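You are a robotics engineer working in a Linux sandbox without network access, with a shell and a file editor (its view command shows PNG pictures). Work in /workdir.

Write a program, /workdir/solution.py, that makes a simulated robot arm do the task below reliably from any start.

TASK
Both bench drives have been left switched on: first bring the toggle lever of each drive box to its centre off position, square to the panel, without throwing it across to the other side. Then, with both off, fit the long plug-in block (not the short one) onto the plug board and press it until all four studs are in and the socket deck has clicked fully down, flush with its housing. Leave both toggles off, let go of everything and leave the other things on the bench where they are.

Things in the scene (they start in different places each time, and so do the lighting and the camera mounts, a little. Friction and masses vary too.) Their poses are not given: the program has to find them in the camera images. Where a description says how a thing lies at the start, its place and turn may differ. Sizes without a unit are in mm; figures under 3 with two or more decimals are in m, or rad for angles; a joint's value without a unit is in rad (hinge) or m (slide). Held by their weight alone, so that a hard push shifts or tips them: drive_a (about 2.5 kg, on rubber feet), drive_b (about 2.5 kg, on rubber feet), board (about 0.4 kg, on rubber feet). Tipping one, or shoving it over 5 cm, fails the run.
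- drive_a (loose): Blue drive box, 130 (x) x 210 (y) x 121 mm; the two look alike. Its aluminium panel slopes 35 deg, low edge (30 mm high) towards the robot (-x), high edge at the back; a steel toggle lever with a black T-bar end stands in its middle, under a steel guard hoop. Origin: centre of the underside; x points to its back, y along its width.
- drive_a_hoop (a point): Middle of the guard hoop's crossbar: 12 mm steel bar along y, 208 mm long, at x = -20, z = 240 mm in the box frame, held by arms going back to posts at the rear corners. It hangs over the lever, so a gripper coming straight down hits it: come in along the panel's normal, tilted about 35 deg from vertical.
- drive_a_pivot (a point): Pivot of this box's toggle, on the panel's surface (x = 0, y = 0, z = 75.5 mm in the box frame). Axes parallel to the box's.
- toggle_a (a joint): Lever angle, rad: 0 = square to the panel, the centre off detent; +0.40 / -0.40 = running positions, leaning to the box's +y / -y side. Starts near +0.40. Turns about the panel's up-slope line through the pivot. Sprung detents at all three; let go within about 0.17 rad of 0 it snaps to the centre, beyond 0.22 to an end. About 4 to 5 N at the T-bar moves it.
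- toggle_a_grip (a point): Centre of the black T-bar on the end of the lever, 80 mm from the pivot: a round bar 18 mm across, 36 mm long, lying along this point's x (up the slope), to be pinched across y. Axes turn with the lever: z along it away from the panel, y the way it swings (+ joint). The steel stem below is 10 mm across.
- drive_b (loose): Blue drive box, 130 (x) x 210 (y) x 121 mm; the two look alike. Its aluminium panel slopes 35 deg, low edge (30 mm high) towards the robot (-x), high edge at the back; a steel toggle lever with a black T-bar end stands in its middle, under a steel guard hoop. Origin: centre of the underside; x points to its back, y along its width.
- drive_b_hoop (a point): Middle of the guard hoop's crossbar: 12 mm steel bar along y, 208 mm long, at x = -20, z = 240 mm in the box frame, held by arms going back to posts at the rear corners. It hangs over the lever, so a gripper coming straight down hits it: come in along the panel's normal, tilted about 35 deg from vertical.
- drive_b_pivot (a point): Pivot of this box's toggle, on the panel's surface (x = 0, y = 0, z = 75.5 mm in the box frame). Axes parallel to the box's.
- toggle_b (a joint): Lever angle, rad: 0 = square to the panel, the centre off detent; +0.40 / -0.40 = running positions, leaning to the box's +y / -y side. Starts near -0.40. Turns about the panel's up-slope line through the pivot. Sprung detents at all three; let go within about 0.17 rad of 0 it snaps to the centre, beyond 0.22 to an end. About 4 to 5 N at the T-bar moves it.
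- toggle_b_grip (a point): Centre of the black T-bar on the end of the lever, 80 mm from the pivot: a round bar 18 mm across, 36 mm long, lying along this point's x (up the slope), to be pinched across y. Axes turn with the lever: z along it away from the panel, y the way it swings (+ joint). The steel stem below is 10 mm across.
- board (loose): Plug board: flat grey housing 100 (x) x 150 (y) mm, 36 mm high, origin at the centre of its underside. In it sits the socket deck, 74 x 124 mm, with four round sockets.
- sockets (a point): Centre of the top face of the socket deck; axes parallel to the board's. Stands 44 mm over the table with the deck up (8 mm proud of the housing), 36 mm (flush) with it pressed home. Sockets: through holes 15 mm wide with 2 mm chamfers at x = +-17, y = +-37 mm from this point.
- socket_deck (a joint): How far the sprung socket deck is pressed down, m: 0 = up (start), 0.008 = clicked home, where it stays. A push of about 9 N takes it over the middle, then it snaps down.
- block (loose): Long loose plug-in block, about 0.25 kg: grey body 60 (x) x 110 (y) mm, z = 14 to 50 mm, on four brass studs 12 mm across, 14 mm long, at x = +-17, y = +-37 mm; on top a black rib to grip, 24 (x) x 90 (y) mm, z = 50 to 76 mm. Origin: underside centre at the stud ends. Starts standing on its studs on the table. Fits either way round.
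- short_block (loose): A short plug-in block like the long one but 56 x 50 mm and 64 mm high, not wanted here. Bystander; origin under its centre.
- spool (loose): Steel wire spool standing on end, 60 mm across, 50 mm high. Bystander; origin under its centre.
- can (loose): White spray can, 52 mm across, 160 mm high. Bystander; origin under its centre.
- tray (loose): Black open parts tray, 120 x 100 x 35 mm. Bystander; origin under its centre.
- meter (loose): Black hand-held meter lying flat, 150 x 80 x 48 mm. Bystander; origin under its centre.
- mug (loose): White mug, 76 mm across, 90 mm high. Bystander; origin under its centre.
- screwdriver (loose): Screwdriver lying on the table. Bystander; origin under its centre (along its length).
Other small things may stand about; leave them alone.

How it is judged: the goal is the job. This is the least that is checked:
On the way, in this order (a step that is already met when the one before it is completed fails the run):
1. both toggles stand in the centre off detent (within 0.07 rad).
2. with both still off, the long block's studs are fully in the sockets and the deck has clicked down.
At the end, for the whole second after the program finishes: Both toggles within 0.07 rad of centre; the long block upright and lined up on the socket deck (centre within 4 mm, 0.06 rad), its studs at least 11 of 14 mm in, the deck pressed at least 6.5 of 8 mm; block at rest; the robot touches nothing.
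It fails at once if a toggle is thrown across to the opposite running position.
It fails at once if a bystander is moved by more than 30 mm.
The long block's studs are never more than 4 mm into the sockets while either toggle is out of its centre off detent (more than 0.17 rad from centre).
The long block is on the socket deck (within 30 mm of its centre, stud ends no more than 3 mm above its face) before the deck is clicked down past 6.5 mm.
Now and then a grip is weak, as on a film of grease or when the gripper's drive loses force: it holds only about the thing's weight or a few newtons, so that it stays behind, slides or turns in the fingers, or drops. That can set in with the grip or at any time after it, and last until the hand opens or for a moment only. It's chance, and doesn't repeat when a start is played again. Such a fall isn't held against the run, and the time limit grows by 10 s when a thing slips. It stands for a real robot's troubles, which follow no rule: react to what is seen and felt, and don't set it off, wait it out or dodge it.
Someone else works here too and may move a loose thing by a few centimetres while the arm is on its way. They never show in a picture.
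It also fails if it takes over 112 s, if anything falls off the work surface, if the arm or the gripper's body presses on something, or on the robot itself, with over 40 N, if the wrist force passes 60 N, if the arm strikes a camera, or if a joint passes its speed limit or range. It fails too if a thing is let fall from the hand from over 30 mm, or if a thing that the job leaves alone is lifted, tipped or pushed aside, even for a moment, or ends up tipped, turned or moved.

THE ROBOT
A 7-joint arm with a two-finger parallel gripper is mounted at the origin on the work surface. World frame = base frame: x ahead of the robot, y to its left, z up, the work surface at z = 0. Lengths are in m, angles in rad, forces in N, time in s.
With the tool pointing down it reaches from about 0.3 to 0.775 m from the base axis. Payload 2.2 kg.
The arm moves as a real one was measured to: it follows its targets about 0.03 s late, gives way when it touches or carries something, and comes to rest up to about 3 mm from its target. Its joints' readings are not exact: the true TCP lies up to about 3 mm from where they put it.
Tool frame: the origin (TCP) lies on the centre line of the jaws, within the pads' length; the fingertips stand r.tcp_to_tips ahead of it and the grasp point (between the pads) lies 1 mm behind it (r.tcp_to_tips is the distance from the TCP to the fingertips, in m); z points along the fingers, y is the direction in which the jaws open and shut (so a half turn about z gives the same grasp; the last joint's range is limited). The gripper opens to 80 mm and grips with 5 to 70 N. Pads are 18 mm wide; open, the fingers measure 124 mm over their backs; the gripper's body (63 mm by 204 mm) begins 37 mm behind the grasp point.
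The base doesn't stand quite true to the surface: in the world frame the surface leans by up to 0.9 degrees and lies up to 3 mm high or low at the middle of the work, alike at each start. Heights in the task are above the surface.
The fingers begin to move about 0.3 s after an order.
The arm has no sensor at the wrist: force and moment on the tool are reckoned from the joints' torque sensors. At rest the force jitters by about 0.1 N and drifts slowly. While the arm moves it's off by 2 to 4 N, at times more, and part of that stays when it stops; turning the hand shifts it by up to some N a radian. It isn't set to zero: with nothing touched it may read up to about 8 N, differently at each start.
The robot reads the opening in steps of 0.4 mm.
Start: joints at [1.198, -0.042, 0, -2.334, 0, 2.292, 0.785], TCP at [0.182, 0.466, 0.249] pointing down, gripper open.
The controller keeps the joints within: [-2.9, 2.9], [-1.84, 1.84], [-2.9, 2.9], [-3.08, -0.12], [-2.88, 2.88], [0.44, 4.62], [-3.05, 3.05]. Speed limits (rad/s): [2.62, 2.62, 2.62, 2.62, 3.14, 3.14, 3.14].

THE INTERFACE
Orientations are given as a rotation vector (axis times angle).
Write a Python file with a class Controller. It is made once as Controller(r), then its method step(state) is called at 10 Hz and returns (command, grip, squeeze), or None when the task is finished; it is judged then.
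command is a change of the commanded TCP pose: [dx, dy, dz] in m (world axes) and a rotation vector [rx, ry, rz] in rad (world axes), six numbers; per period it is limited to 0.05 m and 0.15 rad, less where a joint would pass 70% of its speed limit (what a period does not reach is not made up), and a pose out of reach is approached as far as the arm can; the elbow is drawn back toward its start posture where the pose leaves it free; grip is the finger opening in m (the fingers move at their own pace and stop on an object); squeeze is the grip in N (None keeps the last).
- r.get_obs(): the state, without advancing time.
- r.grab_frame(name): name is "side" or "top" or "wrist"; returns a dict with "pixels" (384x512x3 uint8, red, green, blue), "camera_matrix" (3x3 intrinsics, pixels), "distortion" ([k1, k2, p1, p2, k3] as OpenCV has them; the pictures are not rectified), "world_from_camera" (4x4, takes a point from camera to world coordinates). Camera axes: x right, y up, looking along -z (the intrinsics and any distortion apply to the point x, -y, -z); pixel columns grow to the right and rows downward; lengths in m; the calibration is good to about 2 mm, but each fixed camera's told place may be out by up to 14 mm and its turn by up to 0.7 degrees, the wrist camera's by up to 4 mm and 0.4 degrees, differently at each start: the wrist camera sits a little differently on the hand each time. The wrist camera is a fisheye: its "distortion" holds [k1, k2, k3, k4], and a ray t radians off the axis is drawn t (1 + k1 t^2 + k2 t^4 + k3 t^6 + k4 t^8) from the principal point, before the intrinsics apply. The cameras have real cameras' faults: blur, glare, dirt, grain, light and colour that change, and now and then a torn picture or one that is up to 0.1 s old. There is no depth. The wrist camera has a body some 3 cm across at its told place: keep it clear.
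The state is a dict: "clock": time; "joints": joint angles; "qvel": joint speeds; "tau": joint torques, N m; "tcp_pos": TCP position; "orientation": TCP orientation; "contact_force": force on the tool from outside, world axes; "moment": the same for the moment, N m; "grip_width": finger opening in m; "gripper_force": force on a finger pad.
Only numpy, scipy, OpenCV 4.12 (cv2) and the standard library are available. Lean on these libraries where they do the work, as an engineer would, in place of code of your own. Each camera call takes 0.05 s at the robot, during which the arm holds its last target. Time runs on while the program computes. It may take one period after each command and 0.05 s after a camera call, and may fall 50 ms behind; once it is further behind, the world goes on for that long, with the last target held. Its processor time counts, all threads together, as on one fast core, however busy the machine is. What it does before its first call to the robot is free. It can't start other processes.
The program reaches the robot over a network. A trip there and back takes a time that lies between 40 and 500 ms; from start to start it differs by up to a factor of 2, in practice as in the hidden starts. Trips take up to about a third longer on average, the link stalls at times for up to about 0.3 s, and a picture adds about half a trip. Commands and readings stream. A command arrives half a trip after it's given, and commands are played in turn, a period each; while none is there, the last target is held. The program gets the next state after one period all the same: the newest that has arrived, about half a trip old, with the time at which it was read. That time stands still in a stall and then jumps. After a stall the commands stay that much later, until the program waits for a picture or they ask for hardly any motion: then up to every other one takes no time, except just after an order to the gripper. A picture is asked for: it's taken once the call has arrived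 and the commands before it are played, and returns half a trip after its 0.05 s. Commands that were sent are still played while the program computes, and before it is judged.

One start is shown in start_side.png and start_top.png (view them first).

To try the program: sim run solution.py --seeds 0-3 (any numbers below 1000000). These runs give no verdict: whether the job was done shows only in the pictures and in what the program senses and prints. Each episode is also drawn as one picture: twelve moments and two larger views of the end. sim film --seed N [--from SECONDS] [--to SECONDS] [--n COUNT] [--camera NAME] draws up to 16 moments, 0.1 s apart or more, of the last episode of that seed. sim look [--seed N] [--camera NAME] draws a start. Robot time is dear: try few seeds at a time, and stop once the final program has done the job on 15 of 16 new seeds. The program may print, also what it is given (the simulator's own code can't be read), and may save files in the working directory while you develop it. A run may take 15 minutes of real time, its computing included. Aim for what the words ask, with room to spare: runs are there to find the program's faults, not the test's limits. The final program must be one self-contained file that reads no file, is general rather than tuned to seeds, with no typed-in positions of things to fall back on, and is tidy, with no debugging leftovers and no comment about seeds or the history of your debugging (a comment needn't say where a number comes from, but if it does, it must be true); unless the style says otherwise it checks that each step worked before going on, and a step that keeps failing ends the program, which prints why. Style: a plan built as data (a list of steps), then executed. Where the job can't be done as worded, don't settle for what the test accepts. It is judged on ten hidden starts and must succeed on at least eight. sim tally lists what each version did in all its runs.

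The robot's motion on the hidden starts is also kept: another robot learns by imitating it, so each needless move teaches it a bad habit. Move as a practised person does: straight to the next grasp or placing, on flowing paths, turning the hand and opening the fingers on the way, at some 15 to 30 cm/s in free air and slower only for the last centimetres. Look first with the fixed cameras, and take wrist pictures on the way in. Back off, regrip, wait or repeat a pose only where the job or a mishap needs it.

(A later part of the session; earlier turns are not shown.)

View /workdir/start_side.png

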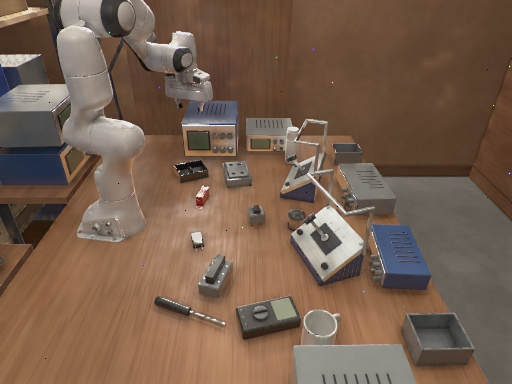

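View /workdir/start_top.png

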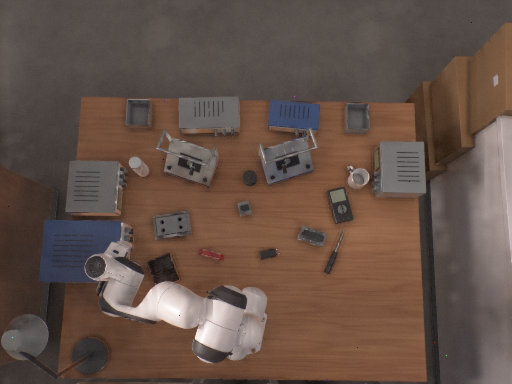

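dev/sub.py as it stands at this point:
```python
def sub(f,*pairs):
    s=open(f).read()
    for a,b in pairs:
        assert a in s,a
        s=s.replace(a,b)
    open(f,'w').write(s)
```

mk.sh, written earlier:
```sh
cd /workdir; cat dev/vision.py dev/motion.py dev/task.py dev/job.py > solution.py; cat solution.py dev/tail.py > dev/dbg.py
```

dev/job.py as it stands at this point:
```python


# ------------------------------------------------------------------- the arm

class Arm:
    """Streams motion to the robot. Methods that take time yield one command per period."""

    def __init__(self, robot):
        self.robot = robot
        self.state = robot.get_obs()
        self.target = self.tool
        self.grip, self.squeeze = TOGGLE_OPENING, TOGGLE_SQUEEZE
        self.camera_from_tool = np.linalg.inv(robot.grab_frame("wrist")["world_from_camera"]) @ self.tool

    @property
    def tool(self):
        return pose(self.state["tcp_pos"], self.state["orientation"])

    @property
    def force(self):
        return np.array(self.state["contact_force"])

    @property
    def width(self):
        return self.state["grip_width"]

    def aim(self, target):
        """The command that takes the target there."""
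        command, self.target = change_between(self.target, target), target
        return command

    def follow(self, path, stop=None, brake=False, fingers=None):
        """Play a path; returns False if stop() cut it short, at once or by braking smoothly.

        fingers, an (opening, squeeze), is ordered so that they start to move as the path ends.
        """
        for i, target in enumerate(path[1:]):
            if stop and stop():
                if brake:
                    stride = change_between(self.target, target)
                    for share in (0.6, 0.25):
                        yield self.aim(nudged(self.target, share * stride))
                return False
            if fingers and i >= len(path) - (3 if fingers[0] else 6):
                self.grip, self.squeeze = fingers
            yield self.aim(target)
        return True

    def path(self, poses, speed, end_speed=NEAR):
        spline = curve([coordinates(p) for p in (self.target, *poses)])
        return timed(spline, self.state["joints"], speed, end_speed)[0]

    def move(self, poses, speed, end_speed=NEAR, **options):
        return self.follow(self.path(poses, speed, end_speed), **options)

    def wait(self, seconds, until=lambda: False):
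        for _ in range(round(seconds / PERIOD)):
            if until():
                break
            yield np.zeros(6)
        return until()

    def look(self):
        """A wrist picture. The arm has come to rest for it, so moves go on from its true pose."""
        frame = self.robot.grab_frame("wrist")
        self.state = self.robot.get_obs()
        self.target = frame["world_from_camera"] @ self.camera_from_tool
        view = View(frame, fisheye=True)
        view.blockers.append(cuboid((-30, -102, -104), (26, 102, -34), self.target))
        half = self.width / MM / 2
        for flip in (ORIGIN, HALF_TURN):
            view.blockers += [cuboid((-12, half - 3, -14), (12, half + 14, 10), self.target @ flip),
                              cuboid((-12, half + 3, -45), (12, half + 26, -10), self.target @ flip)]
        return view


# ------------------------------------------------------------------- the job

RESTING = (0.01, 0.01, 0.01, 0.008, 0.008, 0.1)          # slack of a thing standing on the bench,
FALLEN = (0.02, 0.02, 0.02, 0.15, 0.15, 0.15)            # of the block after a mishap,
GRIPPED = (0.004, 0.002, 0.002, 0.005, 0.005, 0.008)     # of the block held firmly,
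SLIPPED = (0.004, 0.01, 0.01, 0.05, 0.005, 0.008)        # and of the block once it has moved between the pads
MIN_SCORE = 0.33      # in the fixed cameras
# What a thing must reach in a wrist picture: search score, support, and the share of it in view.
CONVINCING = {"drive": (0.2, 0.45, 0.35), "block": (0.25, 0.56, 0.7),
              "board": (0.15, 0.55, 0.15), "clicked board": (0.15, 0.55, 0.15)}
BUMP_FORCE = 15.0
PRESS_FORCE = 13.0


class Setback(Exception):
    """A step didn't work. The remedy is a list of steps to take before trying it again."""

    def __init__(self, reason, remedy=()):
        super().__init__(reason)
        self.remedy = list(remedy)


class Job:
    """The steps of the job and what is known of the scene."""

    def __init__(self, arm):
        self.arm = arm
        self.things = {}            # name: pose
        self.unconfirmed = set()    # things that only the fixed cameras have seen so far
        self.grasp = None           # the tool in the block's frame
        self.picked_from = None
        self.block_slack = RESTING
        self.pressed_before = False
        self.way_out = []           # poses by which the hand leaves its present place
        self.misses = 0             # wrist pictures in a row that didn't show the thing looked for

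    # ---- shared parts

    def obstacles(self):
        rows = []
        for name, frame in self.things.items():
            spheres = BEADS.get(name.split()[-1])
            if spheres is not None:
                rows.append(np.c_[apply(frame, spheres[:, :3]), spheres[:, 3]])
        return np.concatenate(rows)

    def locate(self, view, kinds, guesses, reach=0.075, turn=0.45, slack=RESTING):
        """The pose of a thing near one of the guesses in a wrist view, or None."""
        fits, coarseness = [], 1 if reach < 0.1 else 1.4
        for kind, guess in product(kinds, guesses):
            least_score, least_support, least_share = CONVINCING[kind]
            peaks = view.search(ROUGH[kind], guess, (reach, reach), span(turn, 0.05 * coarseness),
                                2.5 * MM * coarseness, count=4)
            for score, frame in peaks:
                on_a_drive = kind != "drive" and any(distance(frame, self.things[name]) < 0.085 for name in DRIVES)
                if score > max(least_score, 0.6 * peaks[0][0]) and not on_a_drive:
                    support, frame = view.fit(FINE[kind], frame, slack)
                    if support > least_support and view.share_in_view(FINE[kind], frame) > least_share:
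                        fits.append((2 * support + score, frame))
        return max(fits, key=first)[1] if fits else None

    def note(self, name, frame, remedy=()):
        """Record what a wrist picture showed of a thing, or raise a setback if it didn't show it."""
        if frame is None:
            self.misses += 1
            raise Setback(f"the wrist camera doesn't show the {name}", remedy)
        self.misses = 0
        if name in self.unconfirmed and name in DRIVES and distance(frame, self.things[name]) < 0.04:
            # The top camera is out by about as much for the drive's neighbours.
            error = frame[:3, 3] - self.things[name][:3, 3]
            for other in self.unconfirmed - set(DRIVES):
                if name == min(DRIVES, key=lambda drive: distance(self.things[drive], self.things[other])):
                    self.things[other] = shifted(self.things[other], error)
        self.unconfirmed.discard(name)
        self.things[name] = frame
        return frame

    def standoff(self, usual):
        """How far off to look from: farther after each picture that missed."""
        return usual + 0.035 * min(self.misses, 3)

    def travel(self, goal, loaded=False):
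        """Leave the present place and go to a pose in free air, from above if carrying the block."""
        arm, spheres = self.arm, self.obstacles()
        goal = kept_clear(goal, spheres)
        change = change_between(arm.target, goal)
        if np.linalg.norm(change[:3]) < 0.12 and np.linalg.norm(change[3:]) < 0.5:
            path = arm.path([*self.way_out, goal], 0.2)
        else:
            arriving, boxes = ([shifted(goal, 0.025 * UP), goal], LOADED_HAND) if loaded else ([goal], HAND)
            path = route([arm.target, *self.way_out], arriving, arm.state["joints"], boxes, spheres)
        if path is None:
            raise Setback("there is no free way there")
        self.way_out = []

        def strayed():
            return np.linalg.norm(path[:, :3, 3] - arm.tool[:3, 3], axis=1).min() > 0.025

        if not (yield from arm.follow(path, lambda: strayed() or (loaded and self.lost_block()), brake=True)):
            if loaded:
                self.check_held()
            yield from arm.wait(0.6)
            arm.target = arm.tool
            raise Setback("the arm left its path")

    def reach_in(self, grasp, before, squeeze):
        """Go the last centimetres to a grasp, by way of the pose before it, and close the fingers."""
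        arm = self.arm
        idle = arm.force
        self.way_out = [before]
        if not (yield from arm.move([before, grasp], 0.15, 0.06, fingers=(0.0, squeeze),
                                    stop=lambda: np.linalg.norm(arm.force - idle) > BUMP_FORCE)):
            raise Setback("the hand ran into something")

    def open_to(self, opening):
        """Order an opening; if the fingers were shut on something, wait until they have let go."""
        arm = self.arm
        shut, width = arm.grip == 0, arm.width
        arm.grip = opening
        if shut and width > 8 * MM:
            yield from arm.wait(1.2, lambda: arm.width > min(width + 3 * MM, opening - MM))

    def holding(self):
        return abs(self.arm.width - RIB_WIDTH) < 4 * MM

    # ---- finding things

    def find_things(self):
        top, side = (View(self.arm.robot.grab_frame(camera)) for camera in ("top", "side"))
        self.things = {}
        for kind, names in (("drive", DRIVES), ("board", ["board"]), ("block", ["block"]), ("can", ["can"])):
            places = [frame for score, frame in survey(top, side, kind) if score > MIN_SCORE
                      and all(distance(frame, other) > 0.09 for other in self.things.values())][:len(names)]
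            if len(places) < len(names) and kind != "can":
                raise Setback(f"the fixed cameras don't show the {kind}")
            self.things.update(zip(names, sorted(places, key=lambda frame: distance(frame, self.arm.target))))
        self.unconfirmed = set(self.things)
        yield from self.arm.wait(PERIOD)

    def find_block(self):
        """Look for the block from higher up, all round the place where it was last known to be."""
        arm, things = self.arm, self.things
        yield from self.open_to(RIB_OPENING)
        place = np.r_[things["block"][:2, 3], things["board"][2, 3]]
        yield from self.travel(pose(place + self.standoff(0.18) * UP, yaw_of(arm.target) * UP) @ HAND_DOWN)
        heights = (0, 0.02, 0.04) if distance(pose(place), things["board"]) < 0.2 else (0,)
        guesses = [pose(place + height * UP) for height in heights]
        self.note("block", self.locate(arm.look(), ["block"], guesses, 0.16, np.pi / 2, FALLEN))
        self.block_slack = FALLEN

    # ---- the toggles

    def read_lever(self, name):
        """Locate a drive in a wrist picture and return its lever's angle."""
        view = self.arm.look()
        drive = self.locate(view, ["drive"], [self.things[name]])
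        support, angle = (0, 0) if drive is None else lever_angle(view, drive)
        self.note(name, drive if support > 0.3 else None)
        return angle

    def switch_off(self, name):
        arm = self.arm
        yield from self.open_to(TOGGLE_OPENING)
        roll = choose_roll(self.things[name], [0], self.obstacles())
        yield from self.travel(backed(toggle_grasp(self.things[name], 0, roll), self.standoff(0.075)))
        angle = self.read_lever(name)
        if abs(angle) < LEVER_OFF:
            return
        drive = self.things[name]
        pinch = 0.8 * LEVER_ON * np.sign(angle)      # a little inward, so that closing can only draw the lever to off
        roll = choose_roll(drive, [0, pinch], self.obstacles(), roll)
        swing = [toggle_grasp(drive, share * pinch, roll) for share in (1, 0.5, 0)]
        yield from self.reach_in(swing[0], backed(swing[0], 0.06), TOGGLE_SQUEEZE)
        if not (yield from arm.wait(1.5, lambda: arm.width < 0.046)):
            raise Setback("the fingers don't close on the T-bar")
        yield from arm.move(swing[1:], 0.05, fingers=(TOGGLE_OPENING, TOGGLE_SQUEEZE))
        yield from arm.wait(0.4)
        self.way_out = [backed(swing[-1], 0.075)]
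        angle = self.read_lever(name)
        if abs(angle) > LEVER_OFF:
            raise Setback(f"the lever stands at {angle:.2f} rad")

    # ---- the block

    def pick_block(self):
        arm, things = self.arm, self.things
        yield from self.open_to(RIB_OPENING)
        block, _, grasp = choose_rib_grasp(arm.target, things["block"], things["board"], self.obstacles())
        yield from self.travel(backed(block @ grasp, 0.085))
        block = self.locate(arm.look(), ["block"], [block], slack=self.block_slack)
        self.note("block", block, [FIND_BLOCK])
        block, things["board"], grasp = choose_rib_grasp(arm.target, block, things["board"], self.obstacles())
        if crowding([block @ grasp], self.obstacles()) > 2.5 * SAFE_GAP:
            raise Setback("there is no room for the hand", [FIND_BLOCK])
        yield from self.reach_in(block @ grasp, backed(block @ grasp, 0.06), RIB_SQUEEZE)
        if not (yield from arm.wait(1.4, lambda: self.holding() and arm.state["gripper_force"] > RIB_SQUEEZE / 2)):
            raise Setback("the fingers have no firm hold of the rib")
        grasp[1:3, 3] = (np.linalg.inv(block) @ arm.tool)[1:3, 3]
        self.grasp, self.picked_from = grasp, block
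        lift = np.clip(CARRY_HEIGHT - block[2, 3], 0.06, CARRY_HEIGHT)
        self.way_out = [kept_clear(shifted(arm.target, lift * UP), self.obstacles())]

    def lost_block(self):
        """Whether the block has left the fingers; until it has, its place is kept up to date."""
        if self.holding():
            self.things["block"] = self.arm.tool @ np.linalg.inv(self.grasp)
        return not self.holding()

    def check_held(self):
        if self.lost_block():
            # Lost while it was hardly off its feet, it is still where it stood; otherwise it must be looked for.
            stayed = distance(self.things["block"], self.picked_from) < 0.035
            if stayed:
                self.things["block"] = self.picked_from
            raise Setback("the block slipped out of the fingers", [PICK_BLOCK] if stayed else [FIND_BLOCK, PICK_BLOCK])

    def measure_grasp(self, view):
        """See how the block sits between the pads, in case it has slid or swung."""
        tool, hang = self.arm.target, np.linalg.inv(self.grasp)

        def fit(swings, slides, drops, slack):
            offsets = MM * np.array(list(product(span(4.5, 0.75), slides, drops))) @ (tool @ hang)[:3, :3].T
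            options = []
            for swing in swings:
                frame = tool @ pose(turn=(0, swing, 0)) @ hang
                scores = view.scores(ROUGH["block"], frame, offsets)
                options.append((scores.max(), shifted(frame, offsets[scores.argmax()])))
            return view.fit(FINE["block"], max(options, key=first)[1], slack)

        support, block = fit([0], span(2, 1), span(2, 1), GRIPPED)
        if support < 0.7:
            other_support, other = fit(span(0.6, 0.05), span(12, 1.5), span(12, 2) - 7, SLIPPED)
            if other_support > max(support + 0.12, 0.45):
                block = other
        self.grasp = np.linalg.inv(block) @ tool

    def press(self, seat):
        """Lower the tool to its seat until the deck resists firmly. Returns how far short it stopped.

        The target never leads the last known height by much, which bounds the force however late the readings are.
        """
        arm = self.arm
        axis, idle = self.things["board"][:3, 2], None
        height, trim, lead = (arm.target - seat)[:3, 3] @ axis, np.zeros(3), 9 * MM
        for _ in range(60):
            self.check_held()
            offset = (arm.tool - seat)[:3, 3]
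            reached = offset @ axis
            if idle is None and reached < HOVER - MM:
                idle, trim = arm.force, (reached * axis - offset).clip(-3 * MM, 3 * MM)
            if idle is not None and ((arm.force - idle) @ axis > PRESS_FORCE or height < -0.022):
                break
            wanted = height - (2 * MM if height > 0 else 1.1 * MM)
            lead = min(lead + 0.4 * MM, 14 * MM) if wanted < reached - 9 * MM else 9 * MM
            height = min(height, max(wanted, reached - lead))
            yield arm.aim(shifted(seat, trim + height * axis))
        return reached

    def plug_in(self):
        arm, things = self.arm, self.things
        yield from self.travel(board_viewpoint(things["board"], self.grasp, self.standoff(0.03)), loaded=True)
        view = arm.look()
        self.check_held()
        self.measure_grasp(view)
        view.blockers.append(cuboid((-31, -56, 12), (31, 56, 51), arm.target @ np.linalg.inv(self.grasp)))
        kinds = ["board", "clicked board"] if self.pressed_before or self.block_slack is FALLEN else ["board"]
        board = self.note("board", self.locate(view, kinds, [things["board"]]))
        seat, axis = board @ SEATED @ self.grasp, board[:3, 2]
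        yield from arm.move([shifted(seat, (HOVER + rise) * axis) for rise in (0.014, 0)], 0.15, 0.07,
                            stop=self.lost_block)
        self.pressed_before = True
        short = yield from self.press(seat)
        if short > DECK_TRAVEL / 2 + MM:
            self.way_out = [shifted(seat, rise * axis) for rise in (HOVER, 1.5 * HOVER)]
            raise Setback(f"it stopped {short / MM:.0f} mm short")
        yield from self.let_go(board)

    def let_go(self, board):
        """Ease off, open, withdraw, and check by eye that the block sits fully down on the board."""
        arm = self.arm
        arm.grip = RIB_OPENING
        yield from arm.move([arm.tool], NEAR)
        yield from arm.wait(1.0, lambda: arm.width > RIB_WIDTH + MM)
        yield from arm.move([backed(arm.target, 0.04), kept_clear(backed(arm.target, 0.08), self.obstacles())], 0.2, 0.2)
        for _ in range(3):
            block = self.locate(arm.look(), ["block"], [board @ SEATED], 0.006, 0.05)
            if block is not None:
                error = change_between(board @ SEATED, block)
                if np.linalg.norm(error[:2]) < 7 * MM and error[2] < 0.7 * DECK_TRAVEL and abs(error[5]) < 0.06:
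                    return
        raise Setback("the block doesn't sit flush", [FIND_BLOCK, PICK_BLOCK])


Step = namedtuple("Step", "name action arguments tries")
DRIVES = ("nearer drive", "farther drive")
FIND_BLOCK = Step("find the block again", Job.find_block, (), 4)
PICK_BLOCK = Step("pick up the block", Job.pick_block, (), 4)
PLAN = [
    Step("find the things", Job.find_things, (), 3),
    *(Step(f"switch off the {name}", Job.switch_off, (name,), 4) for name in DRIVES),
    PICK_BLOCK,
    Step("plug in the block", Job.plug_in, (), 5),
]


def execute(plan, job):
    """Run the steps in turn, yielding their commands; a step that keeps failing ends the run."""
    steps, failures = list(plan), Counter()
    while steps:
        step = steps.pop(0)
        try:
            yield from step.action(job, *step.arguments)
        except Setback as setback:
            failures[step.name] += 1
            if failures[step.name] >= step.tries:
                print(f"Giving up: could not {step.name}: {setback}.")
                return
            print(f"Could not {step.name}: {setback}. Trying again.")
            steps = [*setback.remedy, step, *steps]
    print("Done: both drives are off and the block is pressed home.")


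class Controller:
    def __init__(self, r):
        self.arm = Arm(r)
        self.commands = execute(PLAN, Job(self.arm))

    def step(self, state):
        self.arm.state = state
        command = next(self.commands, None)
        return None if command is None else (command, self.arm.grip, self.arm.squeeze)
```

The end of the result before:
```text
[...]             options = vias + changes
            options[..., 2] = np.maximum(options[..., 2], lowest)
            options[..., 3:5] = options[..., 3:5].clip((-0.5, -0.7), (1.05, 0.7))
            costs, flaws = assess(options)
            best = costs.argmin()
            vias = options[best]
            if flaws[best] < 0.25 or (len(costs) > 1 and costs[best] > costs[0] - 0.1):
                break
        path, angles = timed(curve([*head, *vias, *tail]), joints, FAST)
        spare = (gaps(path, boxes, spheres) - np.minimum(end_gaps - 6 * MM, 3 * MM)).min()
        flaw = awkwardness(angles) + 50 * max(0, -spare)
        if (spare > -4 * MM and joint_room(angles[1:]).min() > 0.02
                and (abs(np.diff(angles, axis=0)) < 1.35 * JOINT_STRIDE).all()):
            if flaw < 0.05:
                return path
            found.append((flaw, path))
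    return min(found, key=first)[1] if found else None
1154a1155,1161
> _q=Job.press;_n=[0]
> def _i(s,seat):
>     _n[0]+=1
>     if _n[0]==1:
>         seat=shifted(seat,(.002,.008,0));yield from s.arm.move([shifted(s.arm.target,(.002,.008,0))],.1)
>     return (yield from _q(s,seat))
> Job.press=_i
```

```bash
cd /workdir && cat dev/show.py dev/forces.py; python3 dev/show.py 384793 30 36 | cut -c1-200; ls -t data/r_* | head -30
```

```text
from util import *
f=sorted(glob.glob('data/r_*%s.pkl'%(sys.argv[1] if sys.argv[1]!='-' else '')))[-1];R=pickle.load(open(f,'rb'))
I=[]
for i,(n,fr,o,k) in enumerate(R['fr']):
    F=[x for x in R['fits'] if x[0]==i]
    if n=='wrist' and F:
        v=View(fr,True);I.append(draw(v,[(FINE[x[1]],x[3][1]) for x in F],1.0))
mosaic(I,3,'pics/w.png')
if len(sys.argv)>2:
  for i,(s,c,T) in enumerate(R['log']):
    if float(sys.argv[2])<=s['clock']<=float(sys.argv[3]):print(i,'%.2f'%s['clock'],(T[:3,3]*1e3).round(1),(s['tcp_pos']*1e3).round(1),s['contact_force'].round(1),'w%.1f f%.0f'%(s['grip_width']*1e3,s['gripper_force']),c and c[1])
from util import *
# force excursions outside the pinch and the press, and drift between target and tool at each picture
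for f in sorted(glob.glob('data/r_*'))[-int(sys.argv[1]):]:
    R=pickle.load(open(f,'rb'));L=R['log'];F=np.array([x[0]['contact_force'] for x in L])
    from scipy.ndimage import median_filter
    D=np.linalg.norm(F-median_filter(F,(31,1)),axis=1);Q=np.array([x[0]['joints'] for x in L])
    ev=['%.1f:%.0f(w%.0f z%.0f)'%(L[i][0]['clock'],D[i],L[i][0]['grip_width']*1e3,L[i][0]['tcp_pos'][2]*1e3) for i in range(len(L)) if D[i]>5.5 and D[i]==D[max(0,i-5):i+6].max()]
    dr=[round(float(np.linalg.norm(o['tcp_pos']-L[k-1][2][:3,3])*1e3),1) for n,fr,o,k in R['fr'] if k>0]
    room=np.minimum(Q-[-2.9,-1.84,-2.9,-3.08,-2.88,.44,-3.05],[2.9,1.84,2.9,-.12,2.88,4.62,3.05]-Q).min(0)
    print(f[-10:-4],' '.join(ev),dr,'j%d %.2f'%(room.argmin()+1,room.min()))
223 30.07 [525.3 241.6 129.4] [525.6 223.2 132. ] [ 1.8 -1.1 -2.7] w23.7 f62 0.0
224 30.17 [525.2 248.4 127.6] [525.5 223.3 131.8] [ 1.8 -1.3 -2.7] w23.7 f62 0.0
225 30.24 [525.1 253.9 125.1] [525.5 224.7 131.9] [ 1.6 -2.2 -3.6] w23.7 f62 0.0
226 30.36 [525.  258.  121.6] [524.9 230.2 132.7] [ 1.4 -2.6 -3.7] w23.7 f62 0.0
227 30.43 [525.  259.8 118.1] [524.9 235.1 132.3] [ 1.6 -2.8 -2.5] w23.7 f62 0.0
228 30.57 [524.9 260.1 116.2] [525.1 245.2 129.5] [ 2.3 -1.6 -1.7] w23.7 f62 0.0
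229 30.67 [524.9 260.1 115.7] [524.9 251.8 127.2] [ 2.3 -1.6 -1.8] w23.7 f62 0.0
230 30.74 [524.9 260.1 115.7] [524.8 255.1 125.6] [ 1.8 -1.9 -1.8] w23.7 f62 0.0
231 30.87 [524.9 260.1 113.7] [524.5 258.9 121.7] [ 2.  -2.7 -2.2] w23.7 f62 0.0
232 30.96 [524.9 260.1 111.7] [524.6 260.4 118.2] [ 0.6 -2.  -1.4] w23.7 f62 0.0
233 31.07 [524.9 260.1 109.7] [525.  260.1 116.1] [ 0.8 -2.6 -2.4] w23.7 f62 0.0
234 31.16 [525.  260.1 107.7] [525.4 259.9 116.1] [ 0.9 -2.5 -1.4] w23.7 f26 0.0
235 31.21 [525.  260.1 106.7] [525.5 260.  116.1] [ 1.2 -0.9 -2.6] w23.7 f60 0.0
236 31.37 [525.  260.1 105.1] [525.3 260.3 114.9] [ 1.2 -2.9 -1.3] w23.7 f60 0.0
237 31.47 [524.5 259.9 103.1] [525.4 260.3 112.4] [ 1.8 -1.5 -1.6] w23.7 f60 0.0
238 31.56 [524.5 259.9 101.1] [525.5 260.2 110.1] [ 2.1 -1.4 -2.2] w23.7 f60 0.0
239 31.63 [524.5 259.9  99.3] [525.5 260.2 108.7] [ 1.4 -1.8 -2.1] w23.7 f60 0.0
240 31.77 [524.5 259.9  98.3] [525.5 260.3 108.1] [ 1.3 -1.6 -0.4] w23.7 f60 0.0
241 31.85 [524.5 259.9  97.7] [525.5 260.3 107.9] [ 0.9 -1.7  1.2] w23.7 f60 0.0
242 31.94 [524.5 259.9  96.5] [525.5 260.4 107.1] [ 0.7 -1.5  3.5] w23.7 f60 0.0
243 32.04 [524.5 259.9  95.3] [525.5 260.6 106.3] [ 1.3 -1.2  5.5] w23.7 f60 0.0
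244 32.17 [524.5 259.9  93.7] [525.4 260.6 105.1] [ 0.3 -1.5  6.1] w23.7 f60 0.0
245 32.25 [524.5 259.9  91.7] [525.3 260.2 102.9] [ 0.8 -1.8 -0.2] w23.7 f60 0.0
246 32.33 [524.6 259.9  89.7] [525.1 260.   99.5] [-0.3 -0.2  7.8] w23.7 f60 0.0
247 32.39 [524.6 259.9  87.7] [525.4 259.8  99.8] [-0.  -2.3  2. ] w23.7 f60 0.0
248 32.55 [524.6 259.9  86.7] [525.4 259.8  99.7] [ 0.6 -1.8  3.2] w23.7 f60 0.0
249 32.65 [524.6 259.9  86. ] [525.4 260.   99.4] [-0.1 -1.8  6.4] w23.7 f60 0.0
250 32.75 [524.6 259.9  85.2] [525.4 260.2  99. ] [ 0.  -1.2  9.3] w23.7 f60 0.0
251 32.83 [524.6 259.9  86.8] [525.4 260.3  98.8] [-0.3 -1.1 11.8] w23.7 f60 0.0
252 32.91 [524.7 259.9  93. ] [525.4 260.5  98.5] [-0.5 -0.8 14.9] w23.7 f60 0.0
253 33.07 [524.8 260.  105.3] [525.4 260.7  98.1] [-1.1 -0.7 17.5] w23.7 f60 0.0
254 33.16 [524.9 260.1 121.2] [525.5 260.8  98. ] [-1.7 -0.9 18.1] w23.7 f60 0.0
255 33.26 [524.  252.4 130.9] [525.5 260.9  97.9] [-1.6 -0.8 18.9] w23.7 f60 0.0
256 33.32 [522.6 241.9 132. ] [525.5 260.9  98. ] [-2.  -1.2 18.1] w23.7 f60 0.0
257 33.46 [521.4 234.6 131.9] [525.8 260.3  99.3] [-1.4 -2.7  3.8] w23.7 f60 0.0
258 33.54 [520.8 230.9 131.7] [526.7 260.3 102.5] [ 0.9 -1.9 -5. ] w23.7 f60 0.0
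259 33.67 [520.7 230.  131.7] [527.5 260.4 120.2] [ 1.9  0.2 -4.2] w23.7 f60 0.0
260 33.77 [522.3 231.  129.6] [526.1 254.3 136.4] [ 0.9 -0.  -0.5] w23.7 f60 0.0
261 34.60 [522.7 234.3 129.6] [521.5 230.4 132.1] [ 1.7 -2.1 -2.5] w23.7 f60 0.0
262 34.68 [523.4 240.3 129.2] [521.5 230.4 132.1] [ 1.8 -2.3 -2.2] w23.7 f60 0.0
263 34.80 [524.  247.2 128. ] [521.5 230.4 132.1] [ 1.7 -2.3 -2.2] w23.7 f60 0.0
264 34.90 [524.5 253.3 125.7] [521.5 230.5 132.1] [ 2.1 -2.2 -2.6] w23.7 f60 0.0
265 35.01 [524.8 257.6 122.1] [521.2 231.7 132.3] [ 1.5 -2.2 -2.5] w23.7 f60 0.0
266 35.11 [524.9 259.4 118.4] [521.4 235.9 132.8] [ 1.5 -2.2 -2.7] w23.7 f60 0.0
267 35.17 [524.9 259.6 116.3] [521.7 240.4 132.6] [ 1.5 -2.1 -2.3] w23.7 f60 0.0
268 35.27 [524.9 259.6 115.8] [522.3 247.5 131.1] [ 1.6 -2.7 -1.6] w23.7 f60 0.0
269 35.41 [524.9 259.6 115.8] [523.1 255.9 127.1] [ 1.1 -2.3 -1.9] w23.7 f60 0.0
270 35.50 [524.9 259.6 113.8] [523.2 258.6 123.6] [ 0.8 -2.1 -1.8] w23.7 f60 0.0
271 35.60 [524.9 259.6 111.8] [523.1 259.6 120.1] [ 1.6 -1.  -2. ] w23.7 f60 0.0
272 35.68 [524.9 259.6 109.8] [523.5 259.5 118.6] [ 1.8 -1.5 -1.2] w23.7 f60 0.0
273 35.76 [524.9 259.6 109.1] [523.8 259.2 118.5] [ 1.9 -1.2 -0.9] w23.7 f60 0.0
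274 35.89 [524.9 259.6 108.8] [523.7 259.5 118.6] [ 1.6 -1.1 -1.1] w23.7 f60 0.0
275 35.98 [524.9 259.6 107.5] [523.5 259.6 117.7] [ 1.6 -0.8 -1.3] w23.7 f60 0.0
data/r_1799221384793.pkl
data/r_1799221385450.pkl
data/r_1799221307299.pkl
data/r_1799221217718.pkl
data/r_1799221142859.pkl
data/r_1799220734628.pkl
data/r_1799220759482.pkl
data/r_1799220742133.pkl
data/r_1799220729591.pkl
data/r_1799220661127.pkl
data/r_1799220666167.pkl
data/r_1799220666181.pkl
data/r_1799220665906.pkl
data/r_1799220492925.pkl
data/r_1799220488118.pkl
data/r_1799220492576.pkl
data/r_1799220488059.pkl
data/r_1799219631476.pkl
data/r_1799219704231.pkl
data/r_1799219700993.pkl
data/r_1799219635422.pkl
data/r_1799219634459.pkl
data/r_1799219635151.pkl
data/r_1799219412283.pkl
data/r_1799219411916.pkl
data/r_1799219412233.pkl
data/r_1799219411737.pkl
data/r_1799218963657.pkl
```

```bash
cd /workdir && python3 - <<'E'
import sys;sys.path.insert(0,'dev');from sub import sub
sub('dev/job.py',
("""        self.pressed_before = False
""","""        self.pressed_before = False
        self.grasp_suspect = False  # a press has already missed with the present grasp
"""),
("self.grasp, self.picked_from = grasp, block","self.grasp, self.picked_from, self.grasp_suspect = grasp, block, False"),
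("""        if short > DECK_TRAVEL / 2 + MM:
""","""        # After a second miss the block may be askew in the fingers: letting go on the deck levels it.
        if short > DECK_TRAVEL / 2 + MM and not self.grasp_suspect:
            self.grasp_suspect = True
"""))
E
sh mk.sh; cat dev/g.py; cat dev/util.py
```

```text
from util import *
exec(open('dev/motion.py').read()+open('dev/task.py').read())
from multiprocessing import Pool
L=pickle.load(open('data/layouts.pkl','rb'))
VL=np.array([2.62]*4+[3.14]*3)*.07
def real(q,path,k):
    # controller with a different pull, speed cap and lost motion
    Q=[q];dev=0
    for a,b in zip(path,path[1:]):
        tg=nudged(kinematics(q[None])[0][0],change_between(a,b));q1=q.copy()
        for it in range(3):
            (T,),(J,)=kinematics(q1[None]);P=np.linalg.pinv(J);q1+=P@change_between(T,tg)+(it==0)*k*(np.eye(7)-P@J)@(POSTURE_PULL*(START_JOINTS-q))
        q=q+(q1-q)/max(1,(abs(q1-q)/VL).max());Q.append(q)
    return np.array(Q),distance(kinematics(q[None])[0][0],path[-1])
def one(s):
    rng=np.random.default_rng(s);j=lambda f,a:nudged(f,np.r_[rng.normal(0,a,2),0,0,0,rng.normal(0,a*3)]) if s>=48 else f
    d0,d1,B,K,can=[shifted(j(f,.012),(-.01,0,0)) for f in L[s%48]];k=rng.uniform(.85,1.15)
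    sp=np.concatenate([np.c_[apply(f,BEADS[n][:,:3]),BEADS[n][:,3]] for n,f in(('drive',d0),('drive',d1),('can',can))])
    q=START_JOINTS;T=kinematics(q[None])[0][0];lv=[];out='%3d(%2d)'%(s,s%48);bad=False;ts=[];du=[]
    def run(path,boxes,t=None):
        nonlocal q,T,out,bad
        if path is None:raise StopIteration
        a,dev=real(q,path,k);q=a[-1];T=kinematics(q[None])[0][0];room=joint_room(a).min(0);c=gaps(path,boxes,sp).min(0)
        if t:out+=' | %.1fs x%.1f t%.1f'%(len(path)/10,strides(path)[0].sum()/distance(path[0],T),t);ts.append(t);du.append(len(path)/10)
        out+=' c%d/%d j%d:%.2f%s%s'%(1e3*c.min(),c.argmin(),room.argmin()+1,room.min(),'!!' if awkwardness(a)>.05 else '',' DEV%d'%(dev*1e3) if dev>.004 else '')
        bad|=awkwardness(a)>.05 or dev>.004 or c.min()<0 or len(path)>55 or (t or 0)>1.5
    def rt(lv,ar,b):
        t=time.process_time();p=route([T,*lv],ar,q,b,sp);run(p,b if b is LOADED_HAND else HAND[:3],time.process_time()-t)
    mv=lambda *P:run(timed(curve([coordinates(x) for x in(T,*P)]),q,.06)[0],HAND[:3])
    try:
        for d in(d0,d1):
            r=choose_roll(d,(0,rng.choice([-.3,.3])),sp);g=toggle_grasp(d,0,r)
            rt(lv,[backed(g,.075)],HAND);mv(g);q=real(q,[T]*20,k)[0][-1];lv=[backed(T,.075)]
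        K,B,G=choose_rib_grasp(T,K,B,sp);g=K@G
        rt(lv,[kept_clear(shifted(g,.08*UP),sp)],HAND);mv(shifted(g,.05*UP),g);v=kept_clear(board_viewpoint(B,G,.03),sp)
        rt([kept_clear(shifted(T,.1*UP),sp)],[shifted(v,.025*UP),v],LOADED_HAND);mv(B@pose(.07*UP)@G,B@pose(.05*UP)@G,B@SEATED@G)
    except StopIteration:out+=' NONE';bad=True
    return bad,out,ts,du
if __name__=='__main__':
    R=Pool(4).map(one,range(int(sys.argv[1])))
    for r in R:
        if r[0]:print(r[1])
    print(sum(r[0] for r in R),np.percentile(sum((r[2] for r in R),[]),[50,75,90,99]),np.percentile(sum((r[3] for r in R),[]),[50,90,99]))
import sys;sys.path.insert(0,'/workdir/dev')
import os;os.environ['OPENBLAS_NUM_THREADS']='1'
from vision import *
import pickle,glob,time
np.set_printoptions(precision=3,suppress=True,linewidth=200)
def draw(v,items,z=1.5):
    g=v.image[...,0];w=v.image[...,1]/1.6
    im=np.dstack([g-w,g,g+w]);im=np.uint8(np.clip(im*240/np.percentile(im,99),0,255));im=cv2.resize(im,None,fx=z,fy=z,interpolation=cv2.INTER_CUBIC)
    for m,f in items:
        P,p,_,_=v.outline(m,f)
        for a in p[~hidden(P,v.eye,v.blockers)]:cv2.circle(im,tuple(np.int32(np.clip((a+.5)*z,-9,9999))),1 if z>1.2 else 0,(0,255,0),-1)
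    return im
def mosaic(I,n,f):
    I=I+[I[0]*0]*(-len(I)%n);cv2.imwrite(f,np.vstack([np.hstack(I[i:i+n]) for i in range(0,len(I),n)]))
def pr(f):return '%s %s'%((f[:3,3]*1000).round(1),np.degrees(Rotation.from_matrix(f[:3,:3]).as_euler('ZYX')).round(1))
```

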